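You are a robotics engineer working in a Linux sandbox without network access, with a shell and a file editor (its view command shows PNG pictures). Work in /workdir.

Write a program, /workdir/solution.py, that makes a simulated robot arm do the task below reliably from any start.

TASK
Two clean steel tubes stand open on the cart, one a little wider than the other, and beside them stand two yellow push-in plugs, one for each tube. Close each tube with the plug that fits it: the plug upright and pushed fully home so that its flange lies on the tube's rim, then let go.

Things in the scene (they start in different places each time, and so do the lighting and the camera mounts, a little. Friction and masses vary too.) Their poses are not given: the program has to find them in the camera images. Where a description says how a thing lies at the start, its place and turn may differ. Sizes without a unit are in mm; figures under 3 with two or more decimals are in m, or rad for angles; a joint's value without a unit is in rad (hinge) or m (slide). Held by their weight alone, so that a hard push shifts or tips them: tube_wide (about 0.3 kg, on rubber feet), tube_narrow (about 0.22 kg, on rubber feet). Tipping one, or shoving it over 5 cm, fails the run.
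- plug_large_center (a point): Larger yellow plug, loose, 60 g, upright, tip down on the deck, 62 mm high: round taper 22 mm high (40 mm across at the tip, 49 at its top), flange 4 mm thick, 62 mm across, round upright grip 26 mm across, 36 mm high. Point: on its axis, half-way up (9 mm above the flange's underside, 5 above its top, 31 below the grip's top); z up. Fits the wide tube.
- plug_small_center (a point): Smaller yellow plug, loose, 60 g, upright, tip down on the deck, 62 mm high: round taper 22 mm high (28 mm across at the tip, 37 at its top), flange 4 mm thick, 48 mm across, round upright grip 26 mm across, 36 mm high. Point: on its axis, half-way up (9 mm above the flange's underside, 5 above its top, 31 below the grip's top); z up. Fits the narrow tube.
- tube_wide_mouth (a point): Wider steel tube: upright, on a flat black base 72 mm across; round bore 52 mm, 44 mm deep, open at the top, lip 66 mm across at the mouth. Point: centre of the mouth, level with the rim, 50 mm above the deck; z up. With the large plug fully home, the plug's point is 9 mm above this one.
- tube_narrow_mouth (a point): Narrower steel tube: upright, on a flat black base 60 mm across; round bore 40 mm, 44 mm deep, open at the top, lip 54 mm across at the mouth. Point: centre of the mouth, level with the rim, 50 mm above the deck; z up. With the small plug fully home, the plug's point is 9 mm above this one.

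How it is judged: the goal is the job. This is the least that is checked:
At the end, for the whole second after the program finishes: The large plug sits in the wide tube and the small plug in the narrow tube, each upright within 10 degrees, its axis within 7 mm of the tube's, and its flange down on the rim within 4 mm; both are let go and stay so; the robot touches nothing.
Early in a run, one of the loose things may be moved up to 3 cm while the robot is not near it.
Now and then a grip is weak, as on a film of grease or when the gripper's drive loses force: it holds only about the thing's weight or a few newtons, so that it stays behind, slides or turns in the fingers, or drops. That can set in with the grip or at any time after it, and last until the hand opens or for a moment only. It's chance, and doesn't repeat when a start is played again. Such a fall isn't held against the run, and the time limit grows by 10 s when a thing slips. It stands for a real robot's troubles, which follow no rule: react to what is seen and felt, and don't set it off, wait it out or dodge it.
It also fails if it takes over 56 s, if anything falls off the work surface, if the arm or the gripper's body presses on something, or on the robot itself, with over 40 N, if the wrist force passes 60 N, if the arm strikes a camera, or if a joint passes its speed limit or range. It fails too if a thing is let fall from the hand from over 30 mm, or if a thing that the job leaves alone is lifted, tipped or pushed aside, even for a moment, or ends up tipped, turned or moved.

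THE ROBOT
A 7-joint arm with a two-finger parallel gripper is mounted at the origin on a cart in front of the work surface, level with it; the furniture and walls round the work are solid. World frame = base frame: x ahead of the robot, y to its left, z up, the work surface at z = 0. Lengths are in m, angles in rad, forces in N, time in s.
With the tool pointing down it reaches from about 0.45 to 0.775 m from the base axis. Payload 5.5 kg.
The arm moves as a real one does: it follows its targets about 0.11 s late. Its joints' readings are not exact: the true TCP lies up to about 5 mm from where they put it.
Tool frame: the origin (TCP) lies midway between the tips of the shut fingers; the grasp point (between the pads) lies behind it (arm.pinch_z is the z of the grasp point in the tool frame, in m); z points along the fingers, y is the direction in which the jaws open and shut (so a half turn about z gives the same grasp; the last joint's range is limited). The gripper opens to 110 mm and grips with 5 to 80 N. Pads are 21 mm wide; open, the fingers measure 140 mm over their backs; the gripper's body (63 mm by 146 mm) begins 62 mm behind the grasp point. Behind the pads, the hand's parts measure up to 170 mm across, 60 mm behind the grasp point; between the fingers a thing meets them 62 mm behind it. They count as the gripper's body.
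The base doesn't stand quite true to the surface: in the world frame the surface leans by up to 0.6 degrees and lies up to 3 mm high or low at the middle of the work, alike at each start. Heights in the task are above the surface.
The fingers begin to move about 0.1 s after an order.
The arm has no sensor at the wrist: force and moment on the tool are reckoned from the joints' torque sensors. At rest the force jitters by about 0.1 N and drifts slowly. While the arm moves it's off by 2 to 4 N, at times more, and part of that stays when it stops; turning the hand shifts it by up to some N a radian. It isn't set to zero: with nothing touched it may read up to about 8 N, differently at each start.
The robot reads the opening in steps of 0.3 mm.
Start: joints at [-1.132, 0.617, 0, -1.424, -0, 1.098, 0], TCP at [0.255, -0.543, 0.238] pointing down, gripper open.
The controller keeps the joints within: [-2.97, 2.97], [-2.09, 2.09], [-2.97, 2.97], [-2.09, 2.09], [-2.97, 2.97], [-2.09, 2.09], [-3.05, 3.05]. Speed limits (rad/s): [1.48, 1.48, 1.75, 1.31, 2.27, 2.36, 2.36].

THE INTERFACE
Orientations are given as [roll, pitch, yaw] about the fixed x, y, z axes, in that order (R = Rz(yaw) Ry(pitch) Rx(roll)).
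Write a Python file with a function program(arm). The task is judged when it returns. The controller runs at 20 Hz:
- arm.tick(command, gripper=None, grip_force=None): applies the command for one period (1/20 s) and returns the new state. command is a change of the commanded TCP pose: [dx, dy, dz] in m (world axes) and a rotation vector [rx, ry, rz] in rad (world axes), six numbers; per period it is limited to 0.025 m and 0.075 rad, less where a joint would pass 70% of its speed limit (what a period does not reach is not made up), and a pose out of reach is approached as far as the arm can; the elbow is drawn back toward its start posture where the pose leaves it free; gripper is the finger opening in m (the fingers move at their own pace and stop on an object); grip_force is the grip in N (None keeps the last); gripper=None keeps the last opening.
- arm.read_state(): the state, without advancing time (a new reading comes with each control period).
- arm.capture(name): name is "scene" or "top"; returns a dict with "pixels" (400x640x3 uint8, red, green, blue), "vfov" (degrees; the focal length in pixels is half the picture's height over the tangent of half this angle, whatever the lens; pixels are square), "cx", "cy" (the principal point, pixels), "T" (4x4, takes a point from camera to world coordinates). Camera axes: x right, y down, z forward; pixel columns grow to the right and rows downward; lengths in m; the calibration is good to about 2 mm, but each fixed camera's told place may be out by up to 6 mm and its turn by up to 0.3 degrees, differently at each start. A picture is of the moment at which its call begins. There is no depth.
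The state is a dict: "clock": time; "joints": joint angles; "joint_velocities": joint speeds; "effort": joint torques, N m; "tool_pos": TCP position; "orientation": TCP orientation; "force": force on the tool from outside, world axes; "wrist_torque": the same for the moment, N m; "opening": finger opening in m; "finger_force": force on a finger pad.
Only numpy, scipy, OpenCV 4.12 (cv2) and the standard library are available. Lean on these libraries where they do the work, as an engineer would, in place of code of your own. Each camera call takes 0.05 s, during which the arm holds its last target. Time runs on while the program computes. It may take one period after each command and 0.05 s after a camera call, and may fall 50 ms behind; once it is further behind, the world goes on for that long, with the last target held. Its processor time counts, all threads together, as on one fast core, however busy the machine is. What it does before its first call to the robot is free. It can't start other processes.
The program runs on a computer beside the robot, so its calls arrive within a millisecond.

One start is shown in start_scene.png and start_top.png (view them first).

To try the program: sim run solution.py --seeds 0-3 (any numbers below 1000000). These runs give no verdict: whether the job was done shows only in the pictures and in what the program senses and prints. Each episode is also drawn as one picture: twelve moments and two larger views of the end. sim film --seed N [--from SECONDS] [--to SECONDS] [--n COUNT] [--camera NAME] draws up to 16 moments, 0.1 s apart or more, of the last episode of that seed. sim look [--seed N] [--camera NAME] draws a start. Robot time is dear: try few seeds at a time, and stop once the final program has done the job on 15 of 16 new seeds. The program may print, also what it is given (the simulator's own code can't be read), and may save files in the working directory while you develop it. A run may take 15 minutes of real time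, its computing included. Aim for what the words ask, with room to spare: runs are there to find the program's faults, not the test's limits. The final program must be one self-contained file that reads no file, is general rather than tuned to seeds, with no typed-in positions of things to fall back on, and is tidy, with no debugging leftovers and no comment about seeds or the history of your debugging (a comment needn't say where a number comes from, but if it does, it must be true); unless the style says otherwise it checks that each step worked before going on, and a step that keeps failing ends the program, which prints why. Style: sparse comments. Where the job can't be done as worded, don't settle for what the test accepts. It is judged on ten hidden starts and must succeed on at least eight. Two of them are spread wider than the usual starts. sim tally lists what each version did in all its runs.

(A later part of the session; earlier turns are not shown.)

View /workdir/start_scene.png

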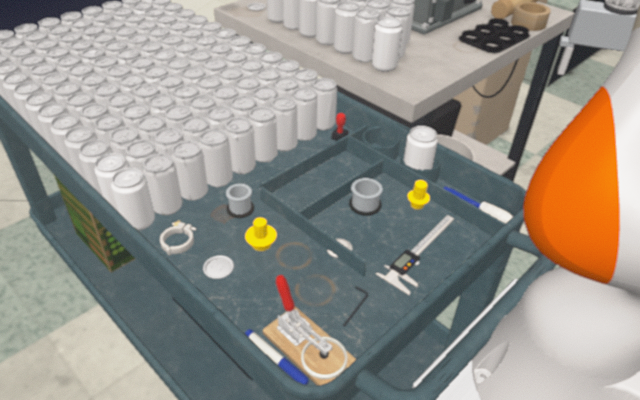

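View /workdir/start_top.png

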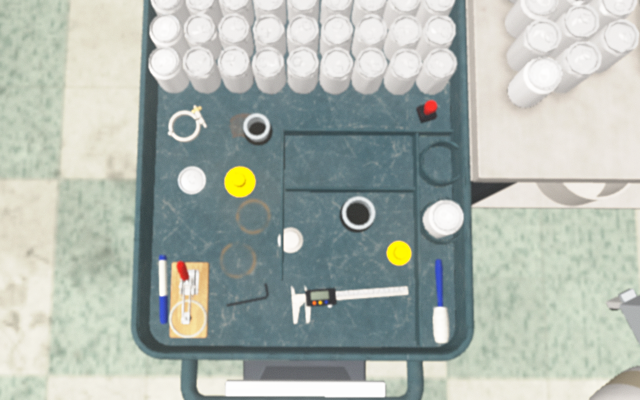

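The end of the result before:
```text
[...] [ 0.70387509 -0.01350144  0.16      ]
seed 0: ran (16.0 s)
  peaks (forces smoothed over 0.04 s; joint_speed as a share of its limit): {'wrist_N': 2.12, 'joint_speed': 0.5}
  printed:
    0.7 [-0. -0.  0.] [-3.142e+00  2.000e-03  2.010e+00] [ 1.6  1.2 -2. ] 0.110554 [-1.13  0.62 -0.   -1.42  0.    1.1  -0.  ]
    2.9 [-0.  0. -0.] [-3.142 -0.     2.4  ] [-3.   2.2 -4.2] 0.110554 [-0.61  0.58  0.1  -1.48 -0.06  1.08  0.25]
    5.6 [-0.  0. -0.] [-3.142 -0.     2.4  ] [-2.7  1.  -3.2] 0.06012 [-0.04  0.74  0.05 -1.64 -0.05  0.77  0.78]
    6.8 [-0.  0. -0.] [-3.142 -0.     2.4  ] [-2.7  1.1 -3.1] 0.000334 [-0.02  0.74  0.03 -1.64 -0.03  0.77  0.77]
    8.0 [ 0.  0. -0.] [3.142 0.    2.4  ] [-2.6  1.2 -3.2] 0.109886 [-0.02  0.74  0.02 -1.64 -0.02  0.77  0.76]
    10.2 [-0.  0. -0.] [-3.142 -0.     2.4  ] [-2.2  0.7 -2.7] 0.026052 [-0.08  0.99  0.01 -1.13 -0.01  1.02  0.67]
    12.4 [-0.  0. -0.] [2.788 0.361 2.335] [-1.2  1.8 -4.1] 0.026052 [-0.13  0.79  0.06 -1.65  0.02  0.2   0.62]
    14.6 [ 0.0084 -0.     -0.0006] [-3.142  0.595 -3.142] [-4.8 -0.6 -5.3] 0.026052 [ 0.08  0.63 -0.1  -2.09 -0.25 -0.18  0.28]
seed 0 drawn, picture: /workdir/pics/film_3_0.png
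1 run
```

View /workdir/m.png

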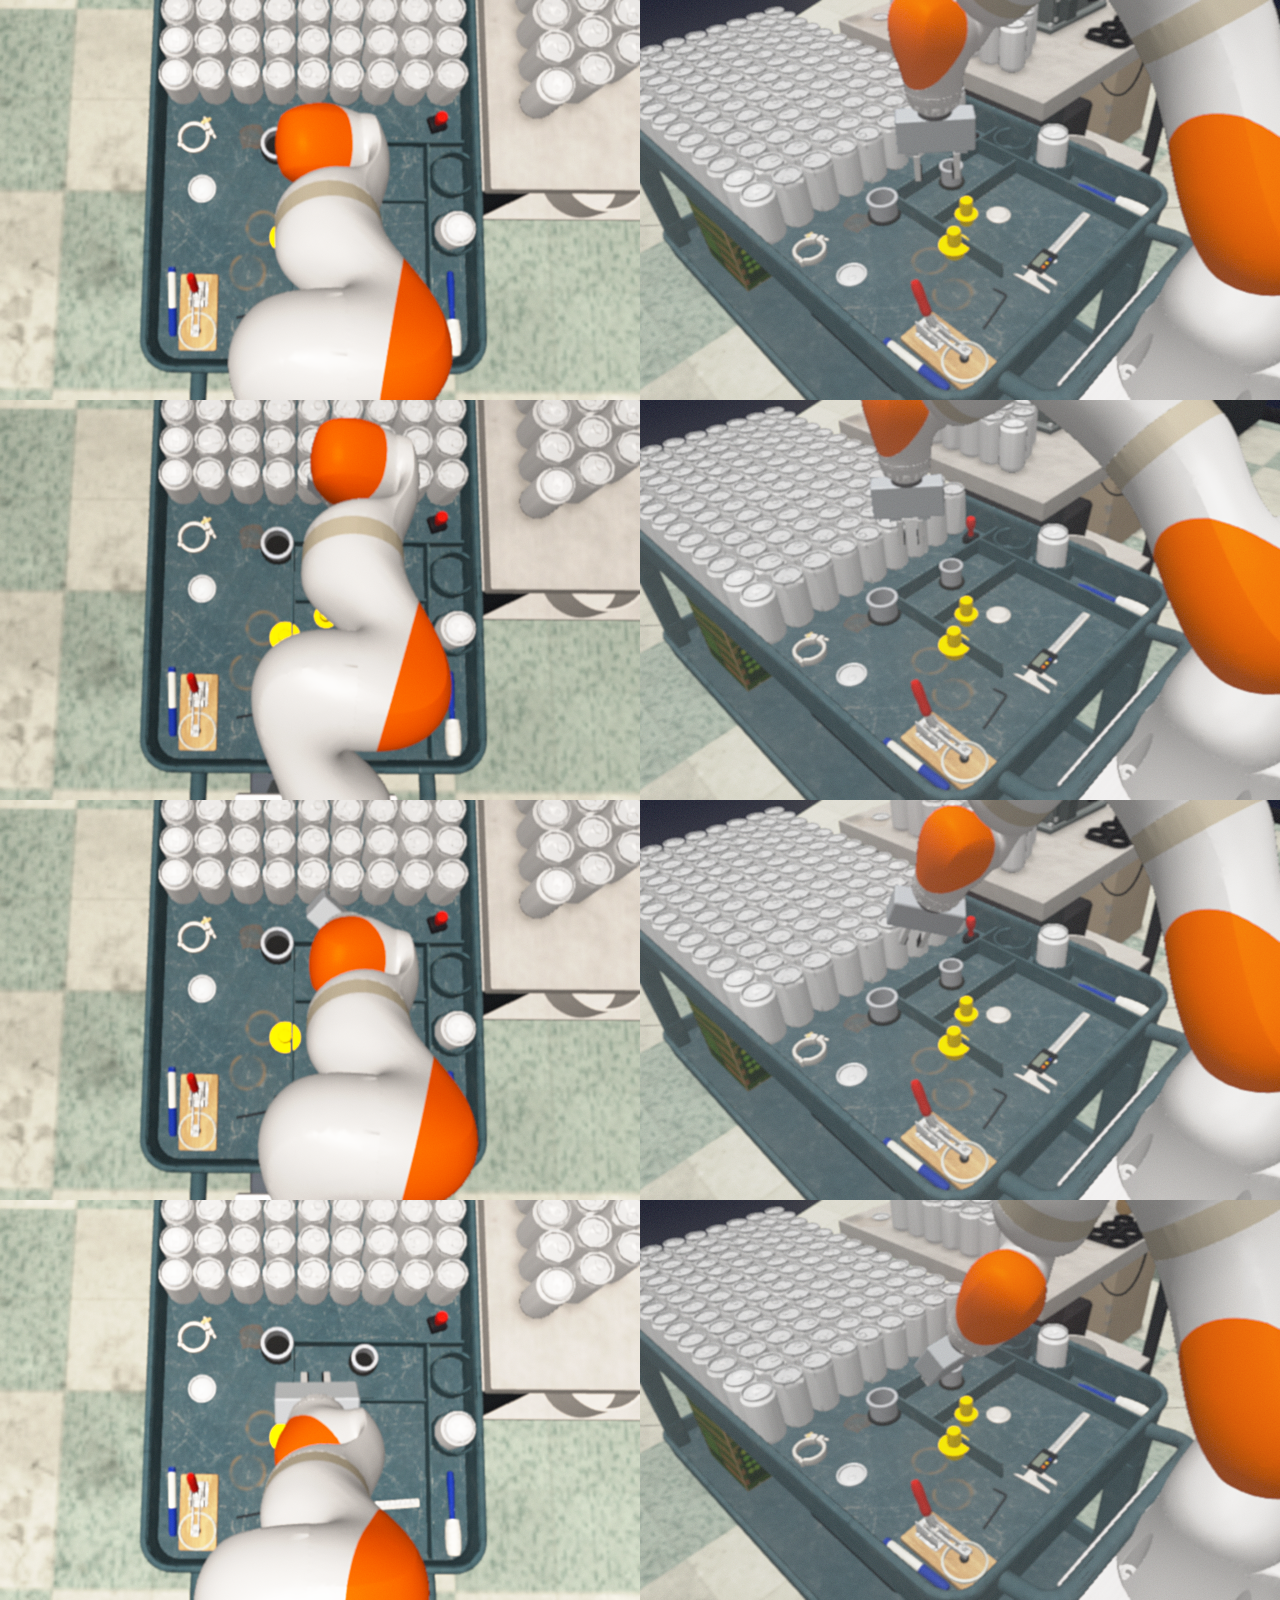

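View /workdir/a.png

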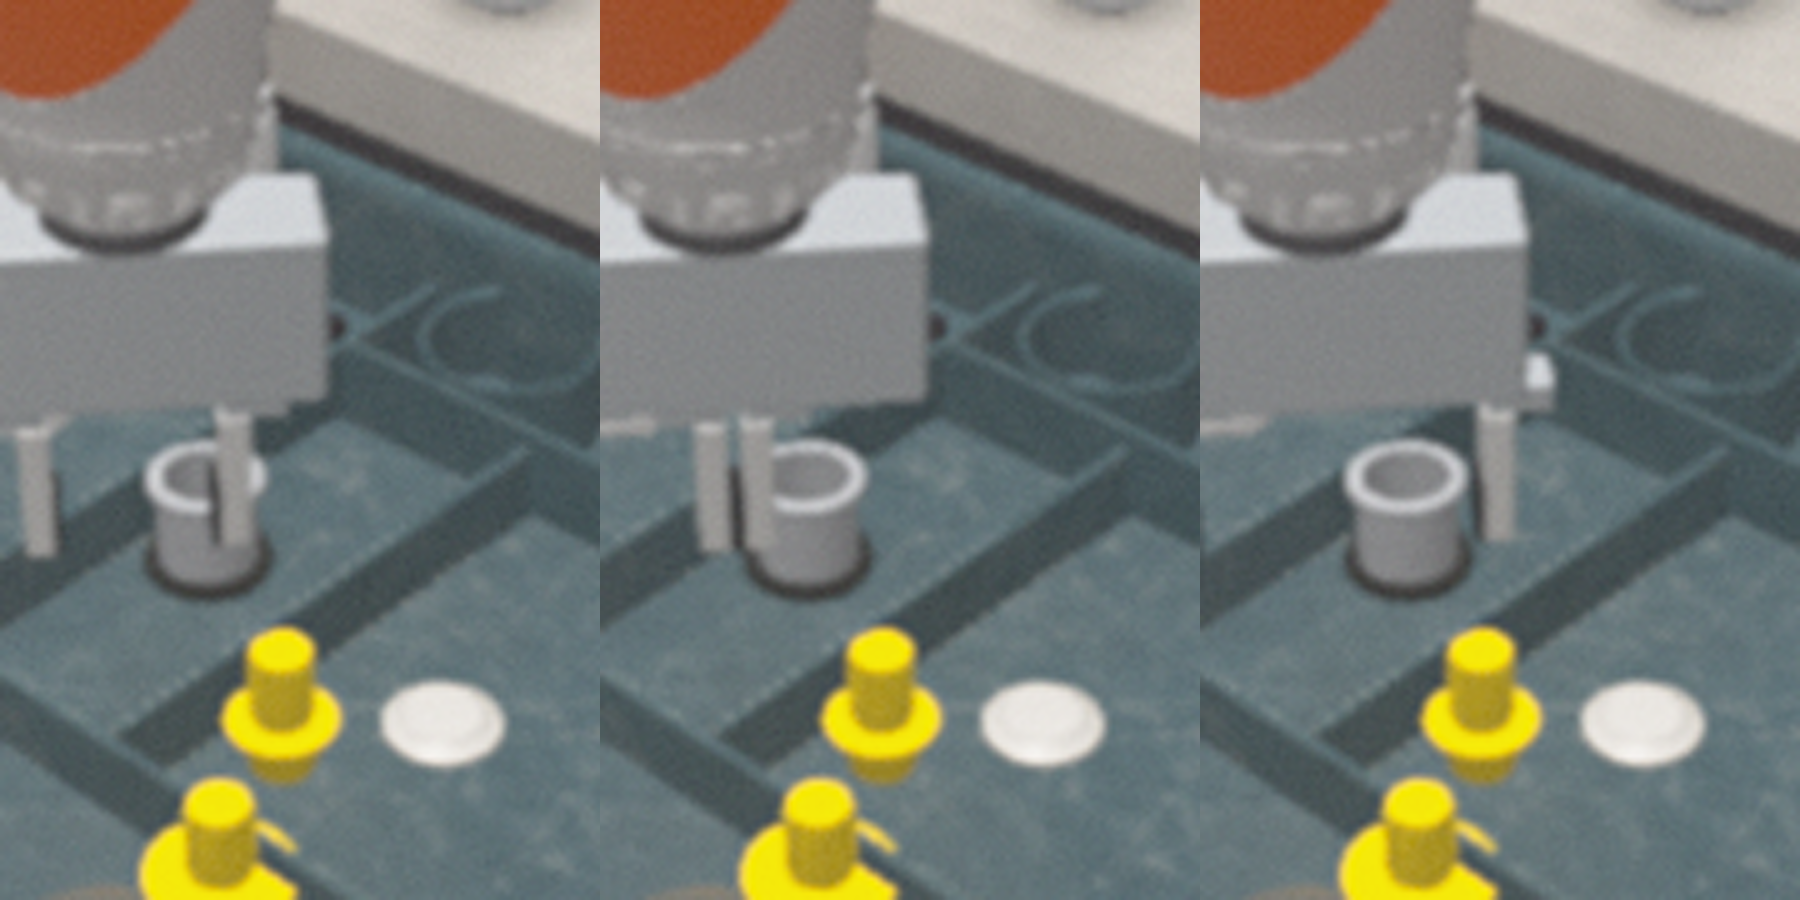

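```bash
cd /workdir; cat > vis.py <<'E'
"""Close two steel tubes with their yellow push-in plugs."""
from dataclasses import dataclass

import cv2
import numpy as np
from scipy.ndimage import map_coordinates
from scipy.optimize import least_squares
from scipy.spatial.transform import Rotation

UP = np.array([0.0, 0.0, 1.0])
RIM_HEIGHT = 0.050
# Levels on a plug's axis, from its centre.
TIP, FLANGE_UNDER, FLANGE_TOP, GRIP_MID, TOP = -0.031, -0.009, -0.005, 0.020, 0.031
GRIP_RADIUS = 0.013
ANGLES = np.linspace(0, 2 * np.pi, 48, endpoint=False)
CIRCLE = np.c_[np.cos(ANGLES), np.sin(ANGLES), np.zeros(48)]


class StepFailed(Exception):
    pass


@dataclass(eq=False)
class Tube:
    name: str
    bore: float
    lip: float
    pos: np.ndarray = None


@dataclass(eq=False)
class Plug:
    name: str
    tip: float
    shoulder: float
    flange: float
    tube: Tube
    pos: np.ndarray = None
    axis: np.ndarray = None


def unit(v):
    return v / np.linalg.norm(v)


def tilt(axis):
    return np.arccos(np.clip(axis[2], -1, 1))


def flat_distance(a, b):
    return np.linalg.norm((a - b)[..., :2], axis=-1)


def normals(axis):
    x, y, z = axis
    k = 1 / (1 + z + 1e-9)
    return np.array([[1 - k * x * x, -k * x * y, -x], [-k * x * y, 1 - k * y * y, -y]])


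def sample(image, uv):
    return map_coordinates(image, [uv[..., 1], uv[..., 0]], order=1, mode="nearest")


class View:
    """One picture with its camera model."""

    def __init__(self, shot, pose=None):
        self.rgb = shot["pixels"].astype(np.float32)
        self.pose = np.array(shot["T"]) if pose is None else pose
        self.focal = self.rgb.shape[0] / 2 / np.tan(np.radians(shot["vfov"]) / 2)
        self.centre = np.array([shot["cx"], shot["cy"]])
        r, g, b = cv2.split(self.rgb)
        self.white = np.minimum(np.minimum(r, g), b)
        self.yellowness = np.minimum(r, g) - b
        self.yellow = ((self.yellowness > 50) & (b < 0.5 * g) & (g > 0.75 * r) & (r > 0.75 * g)).astype(np.uint8)

    def project(self, points, pose=None):
        pose = self.pose if pose is None else pose
        local = (points - pose[:3, 3]) @ pose[:3, :3]
        return local[..., :2] / local[..., 2:] * self.focal + self.centre

    def at_height(self, uv, z):
        ray = self.pose[:3, :3] @ np.append((uv - self.centre) / self.focal, 1)
        return self.pose[:3, 3] + ray * (z - self.pose[2, 3]) / ray[2]

    def heading(self, point):
        return unit((point - self.pose[:3, 3]) * [1, 1, 0])


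# ---- Tubes ----

def fit_rim(view, tube, start):
    """Fit the bright rim near start; returns its centre and the share of it that is seen."""
    pos = start.copy()
    shifts = np.linspace(-0.004, 0.004, 41)
    radii = np.array([tube.bore, tube.bore, tube.lip, tube.lip]) + [-0.0015, 0.0015, -0.0015, 0.0015]
    spokes = (radii[:, None] + shifts)[:, :, None, None] * CIRCLE
    for _ in range(2):
        level = sample(view.white, view.project(pos + spokes))
        ridge = np.sqrt(np.maximum(level[1] - level[0], 0) * np.maximum(level[2] - level[3], 0))
        seen = ridge.max(0) > 6
        if seen.sum() < 12:
            return pos, 0.0
        shift, along = 1000 * shifts[ridge.argmax(0)][seen], CIRCLE[seen, :2]
        fit = least_squares(lambda d: along @ d - shift, [0, 0], lambda d: along.copy(), loss="cauchy", f_scale=0.6)
        pos[:2] += fit.x / 1000
    return pos, np.sum(np.abs(fit.fun) < 1.2) / len(CIRCLE)


def find_tube(view, tube, near, reach, dark_bore=False):
    """The tube's mouth within reach of near and level with it, or None."""
    step = 0.002
    half = round((tube.lip + 0.004) / step)
    cells = round(reach / step)
    ticks = np.arange(-cells - half, cells + half + 1) * step
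    grid = near + np.stack(np.meshgrid(ticks, ticks, [0.0], indexing="ij"), -1)[:, :, 0]
    plan = sample(view.white, view.project(grid))
    radius = np.hypot(*np.mgrid[-half:half + 1, -half:half + 1]) * step
    ring = np.exp(-0.5 * ((radius - (tube.bore + tube.lip) / 2) / 0.003) ** 2).astype(np.float32)
    score = cv2.matchTemplate(plan, ring, cv2.TM_CCOEFF_NORMED)
    best, best_share = None, 0.45
    for _ in range(6):
        i, j = np.unravel_index(score.argmax(), score.shape)
        cv2.circle(score, (int(j), int(i)), 5, -1, -1)
        pos, share = fit_rim(view, tube, grid[i + half, j + half])
        if dark_bore:
            floor = sample(view.white, view.project(pos - 0.02 * UP + 0.4 * tube.bore * CIRCLE))
            deck = sample(view.white, view.project(pos + (tube.lip + 0.015) * CIRCLE))
            if np.percentile(floor, 30) > 0.75 * np.median(deck):
                continue
        if share > best_share:
            best, best_share = pos, share
        if best_share > 0.8:
            break
    return best


# ---- Plugs ----

def plug_parts(view, plug, pos, axis):
    """Pixels on the end circles of the taper, the flange and the grip."""
    levels = np.array([TIP, FLANGE_UNDER, FLANGE_UNDER, FLANGE_TOP, FLANGE_TOP, TOP])
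    radii = np.array([plug.tip, plug.shoulder, plug.flange, plug.flange, GRIP_RADIUS, GRIP_RADIUS])
    points = pos + levels[:, None, None] * axis + radii[:, None, None] * (CIRCLE[:, :2] @ normals(axis))
    return view.project(points).reshape(3, -1, 2)


def outside(parts, uv):
    """Signed pixel distance from a union of convex parts."""
    directions = CIRCLE[:, :2].T
    support = (parts @ directions).max(1)
    return ((uv @ directions)[None] - support[:, None]).max(2).min(0)


class Silhouette:
    """The yellow pixels round a place and their outline, less those of the other plug."""

    def __init__(self, view, near, other, half=44):
        self.view = view
        size = np.array(view.yellow.shape[::-1])
        corner = np.clip(view.project(near).astype(int) - half, 0, size - 2 * half)
        window = np.s_[corner[1]:corner[1] + 2 * half, corner[0]:corner[0] + 2 * half]
        level, mask, kernel = view.yellowness[window], view.yellow[window], np.ones((5, 5), np.uint8)
        level = level - np.maximum((cv2.dilate(level, kernel) + np.minimum(cv2.erode(level, kernel), 0)) / 2, 30)
        level[cv2.erode(mask, kernel) > 0] = 50
        level[cv2.dilate(mask, kernel) == 0] = -50
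        fine = cv2.resize(level, None, fx=5, fy=5, interpolation=cv2.INTER_LINEAR) > 0
        contours, _ = cv2.findContours(fine.astype(np.uint8), cv2.RETR_EXTERNAL, cv2.CHAIN_APPROX_NONE)
        outline = np.vstack([np.empty((0, 2))] + [c[::5, 0] for c in contours if len(c) > 100])
        self.outline = corner + (outline - 2) / 5
        self.pixels = corner + np.argwhere(mask)[:, ::-1]
        if other.pos is not None:
            parts = plug_parts(view, other, other.pos, other.axis)
            self.outline = self.outline[outside(parts, self.outline) > 1.5]
            self.pixels = self.pixels[outside(parts, self.pixels) > 1.5]
        self.visible = len(self.outline) > 30 and len(self.pixels) > 60

    def errors(self, plug, pos, axis):
        return outside(plug_parts(self.view, plug, pos, axis), self.outline)


def fit_plug(plug, silhouettes, pos, axis, moves, may_tilt=False):
    """Fit a plug that shifts along moves and may tilt about its grip.

    Returns its centre, its axis and the share of the outline that they explain."""
    moves = np.array(moves)
    sideways = normals(axis)

    def pose(x):
        new_axis = unit(axis + x[len(moves):] @ sideways / 30) if may_tilt else axis
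        return pos + x[:len(moves)] @ moves / 1000 + GRIP_MID * (axis - new_axis), new_axis

    def errors(x):
        return np.concatenate([s.errors(plug, *pose(x)) for s in silhouettes])

    def coarse_errors(x):
        # Whatever hides part of the plug puts outline inside the model, never outside.
        e = errors(x)
        return np.where(e > 0, e, np.tanh(e))

    x = np.zeros(len(moves) + 2 * may_tilt)
    x = least_squares(coarse_errors, x, loss="cauchy", f_scale=3, x_scale=5, ftol=1e-2, max_nfev=15).x
    fit = least_squares(errors, x, loss="cauchy", f_scale=0.35, ftol=1e-3, max_nfev=15)
    return *pose(fit.x), np.mean(np.abs(fit.fun) < 0.7) - np.mean(fit.fun > 1.5)


def find_standing_plug(view, plug, other, near):
    """The plug upright within a few centimetres of near and level with it, with the fit's quality."""
    wide = Silhouette(view, near, other)
    if not wide.visible:
        return near, 0.0
    corner = wide.pixels.min(0) - 30
    mask = np.zeros(wide.pixels.max(0) - corner + 31, np.float32)
    mask[tuple((wide.pixels - corner).T)] = 1
    stencil = np.zeros((61, 61), np.float32)
    for part in plug_parts(view, plug, near, UP) - view.project(near) + 30:
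        cv2.fillConvexPoly(stencil, cv2.convexHull(np.round(part).astype(np.int32)), 1)
    stencil = 1.5 * stencil - 0.5 * cv2.dilate(stencil, np.ones((7, 7), np.uint8))
    peak = cv2.minMaxLoc(cv2.matchTemplate(mask.T.copy(), stencil, cv2.TM_CCORR))[3]
    start = view.at_height(corner + peak + 30, near[2])
    close = Silhouette(view, start, other, half=28)
    if not close.visible:
        return near, 0.0
    pos, _, quality = fit_plug(plug, [close], start, UP, np.eye(3)[:2])
    return pos, quality


def yellow_spots(view, ignore=None):
    """Places of the plug-sized yellow patches, largest first."""
    mask = view.yellow.copy()
    if ignore is not None:
        pixels = np.argwhere(mask)
        covered = outside(plug_parts(view, ignore, ignore.pos, ignore.axis), pixels[:, ::-1]) < 2
        mask[tuple(pixels[covered].T)] = 0
    mask = cv2.morphologyEx(mask, cv2.MORPH_CLOSE, np.ones((7, 7), np.uint8))
    _, _, stats, centres = cv2.connectedComponentsWithStats(mask)
    areas = stats[:, cv2.CC_STAT_AREA]
    return [view.at_height(centres[i], -TIP) for i in np.argsort(-areas) if 150 < areas[i] < 2500]


# ---- Cameras ----

def align_cameras(views, sightings, guesses, heights):
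    """Adjust cameras, deck plane and things so that the pictures agree.

    A sighting is (camera index, thing index, pixel); unknowns are scaled by their expected error."""
    middle = np.mean(guesses, 0)[:2]

    def unpack(x):
        poses = [view.pose.copy() for view in views]
        for pose, error in zip(poses, x[:12].reshape(2, 6)):
            pose[:3, 3] += 0.003 * error[:3]
            pose[:3, :3] = Rotation.from_rotvec(0.0025 * error[3:]).as_matrix() @ pose[:3, :3]
        slope = 0.005 * x[12:14]
        deck = np.append(slope, 0.002 * x[14] - slope @ middle)
        xy = np.array(guesses)[:, :2] + 0.003 * x[15:].reshape(-1, 2)
        return poses, deck, np.c_[xy, xy @ deck[:2] + deck[2] + heights]

    def errors(x):
        poses, _, points = unpack(x)
        misses = [(views[c].project(points[t], poses[c]) - uv) / 0.25 for c, t, uv in sightings]
        return np.concatenate([x[:15], 2 * np.arcsinh(np.ravel(misses) / 2)])

    return unpack(least_squares(errors, np.zeros(15 + 2 * len(guesses)), ftol=1e-4).x)
E
cat > t1.py <<'E'
from vis import *
import pickle,glob,time,sys
def mk():
    return [Plug('L',.02,.0245,.031,Tube('W',.026,.033)),Plug('S',.014,.0185,.024,Tube('N',.02,.027))]
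def survey(d,pr=True):
    t0=time.process_time()
    P=mk();top,sc=View(d['top']),View(d['scene'])
    sp=yellow_spots(top);S=[];G=[];out=[len(sp)]
    for i,p in enumerate(P):
        pos,q=find_standing_plug(top,p,P[1-i],sp[i]);G.append(pos);S.append((0,i,top.project(pos)));out.append(round(q,2))
    for i,p in enumerate(P):
        pos,q=find_standing_plug(sc,p,P[1-i],G[i]);S.append((1,i,sc.project(pos)));out.append(round(q,2))
    for i,p in enumerate(P):
        a=find_tube(top,p.tube,np.array([.6,0,.05]),.36,True);b=find_tube(sc,p.tube,a,.03)
        out+=[round(fit_rim(top,p.tube,a)[1],2),round(fit_rim(sc,p.tube,b)[1],2)]
        G.append(a);S+=[(0,2+i,top.project(a)),(1,2+i,sc.project(b))]
    poses,deck,pts=align_cameras([top,sc],S,G,[.031,.031,.05,.05])
    if pr:
      print(np.array(out),'t',round(time.process_time()-t0,2),deck.round(4));print(pts.round(4).tolist())
      print(np.array([[top,sc][c].project(pts[t],poses[c])-uv for c,t,uv in S]).round(2).tolist())
    return poses,pts
if __name__=='__main__':
  for f in sorted(glob.glob('data/cap_*')): survey(pickle.load(open(f,'rb')))
  log,sh=pickle.load(open('data/hand.pkl','rb'))
  poses,_=survey(sh[0])
  for k in (2,4,5):
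    v=View(sh[k]['scene'],poses[1]);s=sh[k]['s'];R=Rotation.from_euler('xyz',s['orientation']);o=s['opening']/2
    g=v.rgb.mean(2);print(k)
    for n,a,b,d in [('bodyL',(.0315,.073,-.085),(.0315,.073,-.13),1),('bodyR',(.0315,-.073,-.085),(.0315,-.073,-.13),1),('bot',(.0315,-.07,-.0745),(.0315,.07,-.0745),2),('top',(.0315,-.07,-.147),(.0315,.07,-.147),2),
      ('fLo',(.0105,o+.015,-.005),(.0105,o+.015,-.04),1),('fRo',(.0105,-o-.015,-.005),(.0105,-o-.015,-.04),1),('fLi',(.0105,o+.003,-.005),(.0105,o+.003,-.04),1),('fRi',(.0105,-o-.003,-.005),(.0105,-o-.003,-.04),1),('tipL',(.0105,o+.006,0),(.0105,o+.012,0),2),('tipR',(.0105,-o-.006,0),(.0105,-o-.012,0),2)]:
        sft=np.linspace(-.012,.012,97);p=np.linspace(a,b,20)[None]+sft[:,None,None]*np.eye(3)[d]
        pr=sample(g,v.project(s['tool_pos']+p@R.as_matrix().T)).mean(1);gr=pr[8:]-pr[:-8]
        from scipy.signal import find_peaks
        print('  ',n,[(round(sft[i+4]*1e3,1).item(),int(gr[i])) for i in find_peaks(abs(gr),height=5,distance=8)[0]])
E
python3 t1.py
```

```text
[2.   1.   1.   0.62 0.6  1.   0.83 1.   1.  ] t 0.09 [-0.0059  0.0013  0.003 ]
[[0.5026, -0.0254, 0.031], [0.456, 0.2342, 0.0317], [0.5987, -0.1083, 0.0494], [0.5525, 0.237, 0.0501]]
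[[0.09, -0.15], [0.1, -0.15], [0.03, 0.3], [0.02, 0.23], [-0.08, 0.09], [-0.0, -0.27], [-0.09, 0.18], [-0.05, -0.28]]
[ 2.    0.64  0.39 -0.07 -0.43  0.98  0.92  1.    0.69] t 0.09 [-0.0032  0.0016  0.0013]
[[0.459, 0.0607, 0.0309], [0.5028, -0.02, 0.0306], [0.638, 0.0658, 0.0493], [0.6182, -0.0978, 0.0491]]
[[0.37, 0.09], [-0.32, -0.18], [-0.3, 0.22], [0.45, -7.23], [-0.04, 0.05], [-0.0, -0.1], [0.04, 0.06], [-0.08, -0.02]]
[ 2.    0.64  0.41 -0.06 -0.44  1.    0.92  1.    0.77] t 0.08 [-0.0034  0.0014  0.0014]
[[0.459, 0.0608, 0.0309], [0.5028, -0.0199, 0.0306], [0.638, 0.0659, 0.0493], [0.6181, -0.0978, 0.0491]]
[[0.37, 0.08], [-0.33, -0.19], [-0.28, 0.23], [1.11, -7.2], [-0.07, 0.03], [0.02, -0.12], [0.07, 0.09], [-0.12, -0.02]]
2
   bodyL [(-0.8, 12)]
   bodyR [(-5.5, -5), (1.5, 18)]
   bot []
   top [(-9.5, 5), (-4.0, -18)]
   fLo [(0.3, -15)]
   fRo [(-5.0, 13)]
   fLi [(-4.5, -7), (0.3, 29)]
   fRi [(0.8, -32), (4.8, 27)]
   tipL [(-2.3, -25)]
   tipR [(-1.7, -9)]
4
   bodyL [(-0.8, 18)]
   bodyR [(-9.3, 16)]
   bot [(6.0, 6)]
   top [(-9.5, 5), (-4.0, -18)]
   fLo [(1.0, -12)]
   fRo [(0.0, 14)]
   fLi [(-4.5, -15), (0.5, 29)]
   fRi [(0.0, -31), (6.0, 25)]
   tipL [(-1.5, -11), (1.5, -14), (3.8, -13)]
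   tipR [(-2.3, -12)]
5
   bodyL [(-1.7, 24)]
   bodyR [(-1.5, -16)]
   bot [(-8.5, 13)]
   top [(-9.0, 7), (-3.5, -18)]
   fLo [(1.5, 5)]
   fRo [(-8.0, -8)]
   fLi [(-4.8, -24), (0.5, 21)]
   fRi [(-1.0, -16), (4.0, 22)]
   tipL []
   tipR []
```

```bash
cd /workdir; cat > t2.py <<'E'
from t1 import *
def draw(v,p,o,pos,axis):
    s=Silhouette(v,pos,o,28);c=v.project(pos).astype(int)-28
    im=cv2.resize(v.rgb[c[1]:c[1]+56,c[0]:c[0]+56,::-1].astype(np.uint8),None,fx=8,fy=8,interpolation=cv2.INTER_CUBIC)
    for q in s.outline: cv2.circle(im,tuple(((q-c+.5)*8).astype(int).tolist()),1,(0,0,255),-1)
    for part in plug_parts(v,p,pos,axis): cv2.polylines(im,[cv2.convexHull(((part-c+.5)*8).astype(np.int32))],True,(255,0,0))
    return im
ims=[]
for f in sorted(glob.glob('data/cap_*')):
    d=pickle.load(open(f,'rb'));poses,pts=survey(d,False);P=mk()
    for i in (0,1):P[i].pos=pts[i];P[i].axis=UP
    for i in (0,1):
        v=View(d['scene'],poses[1]);pos,q=find_standing_plug(v,P[i],P[1-i],pts[i]);print(pos,q);ims.append(draw(v,P[i],P[1-i],pos,UP))
        print(fit_plug(P[i],[Silhouette(v,pos,P[1-i])],pos,UP,np.eye(3)[:2],True))
cv2.imwrite('a.png',np.hstack(ims))
E
python3 t2.py
```

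View /workdir/a.png

```text
[ 0.50311882 -0.02590056  0.03104884] 0.6818181818181818
(array([ 0.50311621, -0.02605101,  0.03109693]), array([ 0.03335283, -0.06075075,  0.99759558]), np.float64(0.7272727272727273))
[0.45639097 0.23393261 0.03165146] 0.627906976744186
(array([0.45532504, 0.23478847, 0.03170778]), array([-0.06011853,  0.04483803,  0.99718369]), np.float64(0.7558139534883721))
[0.45880529 0.06030421 0.03087792] 0.45161290322580644
(array([0.45935326, 0.05979317, 0.03092204]), array([ 0.05838749, -0.03159682,  0.99779384]), np.float64(0.47580645161290325))
[ 0.50268176 -0.02162705  0.0306102 ] 0.6588235294117647
(array([ 0.50161409, -0.02108155,  0.03066527]), array([-0.04842823,  0.05616504,  0.99724631]), np.float64(0.6235294117647059))
```

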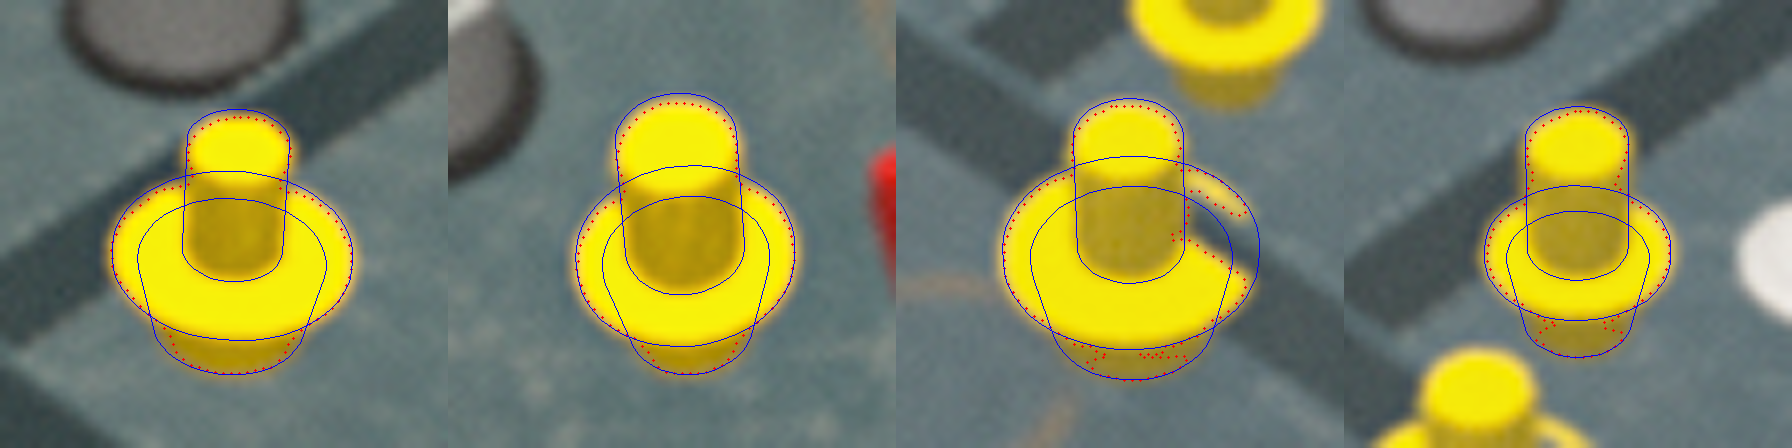

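```bash
cd /workdir; python3 - <<'E'
s=open('vis.py').read()
s=s.replace("""        self.yellowness = np.minimum(r, g) - b
        self.yellow = ((self.yellowness > 50) & (b < 0.5 * g) & (g > 0.75 * r) & (r > 0.75 * g)).astype(np.uint8)
""","""        self.yellowness = (r + g) / 2 - 2 * b - 10
        self.yellow = ((self.yellowness > 0) & (g - b > 50) & (g > 0.75 * r) & (r > 0.75 * g)).astype(np.uint8)
""")
a=s.index("        level, mask, kernel");b=s.index("        fine = ")
s=s[:a]+"""        mask = view.yellow[window]
        level = np.where(cv2.dilate(mask, np.ones((5, 5), np.uint8)), view.yellowness[window], np.float32(-50))
"""+s[b:]
open('vis.py','w').write(s)
E
python3 t2.py; python3 t1.py | head -6
```

View /workdir/a.png

```text
[ 0.50220574 -0.02534323  0.03102992] 0.896551724137931
(array([ 0.50216483, -0.02521226,  0.03103197]), array([-0.01278666, -0.00640989,  0.9998977 ]), np.float64(0.9310344827586207))
[0.45495342 0.23469126 0.03141283] 0.8235294117647058
(array([0.45544715, 0.23434383, 0.0314641 ]), array([-0.05691762,  0.04336744,  0.99743654]), np.float64(0.9294117647058824))
[0.45830066 0.0617098  0.03057314] 0.6060606060606061
(array([0.45917735, 0.06037628, 0.03069172]), array([-0.06753831,  0.0852163 ,  0.9940708 ]), np.float64(0.6464646464646465))
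[ 0.50241831 -0.02097968  0.03046627] 0.7368421052631579
(array([ 0.50290724, -0.02197555,  0.03055757]), array([-0.06050903,  0.07380915,  0.99543501]), np.float64(0.868421052631579))
[2.   0.87 1.   0.87 0.82 1.   0.83 1.   1.  ] t 0.12 [-0.0029  0.0009  0.0015]
[[0.5015, -0.0248, 0.031], [0.4548, 0.2348, 0.0314], [0.5978, -0.1078, 0.0497], [0.5517, 0.2373, 0.0501]]
[[0.04, -0.19], [0.03, -0.0], [0.09, 0.27], [-0.01, 0.02], [-0.08, 0.07], [0.01, -0.22], [0.03, 0.08], [-0.07, -0.07]]
[ 2.    0.68  0.41  0.02 -0.52  0.98  0.92  1.    0.69] t 0.09 [-0.0009  0.0009 -0.0001]
[[0.4583, 0.0619, 0.0306], [0.502, -0.0194, 0.0305], [0.6373, 0.0665, 0.0494], [0.6175, -0.097, 0.0493]]
[[0.21, 0.1], [-0.26, -0.14], [-0.21, 0.1], [2.03, -7.55], [0.01, 0.04], [-0.04, -0.04], [0.03, 0.02], [-0.05, 0.02]]
```

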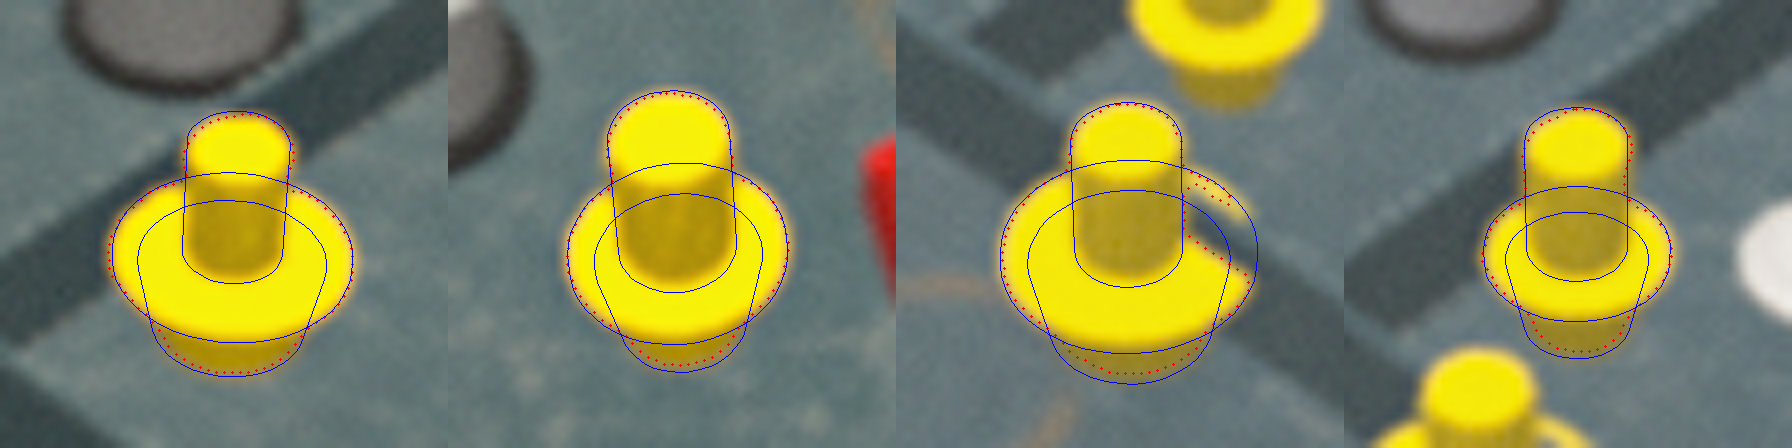

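```bash
cd /workdir; python3 - <<'E'
s=open('vis.py').read()
s=s.replace("""(r + g) / 2 - 2 * b - 10
""","""(r + g) / 2 - 1.5 * b - 15
        self.blue = LINEAR[shot["pixels"][..., 2]]
""")
s=s.replace("""

class StepFailed""","""LINEAR = (np.arange(256, dtype=np.float32) / 255) ** 2.2


class StepFailed""",1)
s=s.replace("""        self.outline = corner + (outline - 2) / 5
""","""        self.outline = self.sharpen(corner + (outline - 2) / 5)
""")
s=s.replace("""    def errors(self, plug""",'''    def sharpen(self, uv):
        """Move outline points onto the edge in blue, which the plug's shading hardly affects."""
        level = self.view.yellowness
        outward = np.stack([sample(level, uv - d) - sample(level, uv + d) for d in np.eye(2)], -1)
        outward /= np.linalg.norm(outward, axis=1, keepdims=True) + 1e-6
        steps = np.linspace(-2.5, 2.5, 51)
        profile = sample(self.view.blue, uv + steps[:, None, None] * outward)
        rise = profile[20:] - profile[:-20]
        weight = np.maximum(rise - 0.8 * rise.max(0), 1e-9)
        shift = steps[10:-10] @ weight / weight.sum(0)
        return uv + np.where((rise.max(0) > 0.02) & (np.abs(shift) < 1.1), shift, 0)[:, None] * outward

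    def errors(self, plug''')
open('vis.py','w').write(s)
E
python3 t2.py; python3 t1.py | head -6; python3 -c "
import pickle
d=pickle.load(open('data/cap_3444671.pkl','rb'));print(d['scene']['pixels'][248:266,314].tolist(),d['scene']['pixels'][244,292:304].tolist())"
```

View /workdir/a.png

```text
[0.30174596 0.26840605 0.03283129] -0.26422764227642276
(array([0.27838904, 0.28602553, 0.03940947]), array([-0.02384813,  0.7409913 ,  0.67109103]), np.float64(-0.30363036303630364))
[ 0.49909314 -0.02160219  0.03065583] -0.2359550561797753
(array([ 0.50042083, -0.02214426,  0.03095681]), array([ 0.10314776, -0.13867886,  0.98495112]), np.float64(-0.06741573033707865))
[0.45794435 0.06097848 0.03070884] 0.7211538461538461
(array([0.45751086, 0.061484  , 0.03072914]), array([-0.02546998,  0.03716387,  0.99898455]), np.float64(0.7115384615384616))
[ 0.5017984  -0.0212778   0.03052971] 0.8974358974358975
(array([ 0.50178984, -0.02119495,  0.03053346]), array([0.01506487, 0.01219129, 0.99981219]), np.float64(0.9102564102564102))
[ 3.   -0.34 -0.57 -0.27 -0.22  1.    0.83  1.    1.  ] t 0.13 [-0.006   0.0028  0.0028]
[[0.2736, 0.2391, 0.0328], [0.5096, -0.0275, 0.0307], [0.5986, -0.1081, 0.0489], [0.5524, 0.2373, 0.0502]]
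[[0.07, -0.16], [0.11, 0.37], [26.0, 0.16], [-1.77, -3.67], [-0.09, -0.16], [0.21, 0.08], [-0.07, 0.02], [0.04, -0.08]]
[ 4.    0.77  0.35  0.05 -0.51  0.98  0.92  1.    0.69] t 0.09 [-0.0016  0.0013  0.0004]
[[0.4582, 0.0614, 0.0307], [0.5015, -0.0197, 0.0305], [0.6372, 0.0663, 0.0494], [0.6175, -0.0972, 0.0492]]
[[0.29, 0.12], [-0.26, -0.13], [-0.28, 0.14], [2.21, -6.65], [-0.02, 0.02], [0.0, -0.05], [0.02, 0.02], [-0.03, -0.0]]
[[238, 218, 9], [245, 231, 10], [245, 233, 10], [244, 232, 10], [245, 233, 10], [245, 232, 10], [245, 229, 9], [232, 207, 6], [188, 161, 30], [157, 137, 39], [151, 132, 37], [147, 131, 52], [128, 121, 78], [104, 114, 104], [92, 110, 114], [98, 116, 122], [100, 117, 120], [94, 112, 113]] [[101, 116, 119], [99, 117, 122], [102, 118, 123], [98, 117, 124], [104, 119, 123], [152, 144, 115], [230, 202, 90], [247, 230, 39], [246, 234, 3], [245, 233, 9], [244, 232, 10], [244, 232, 10]]
```

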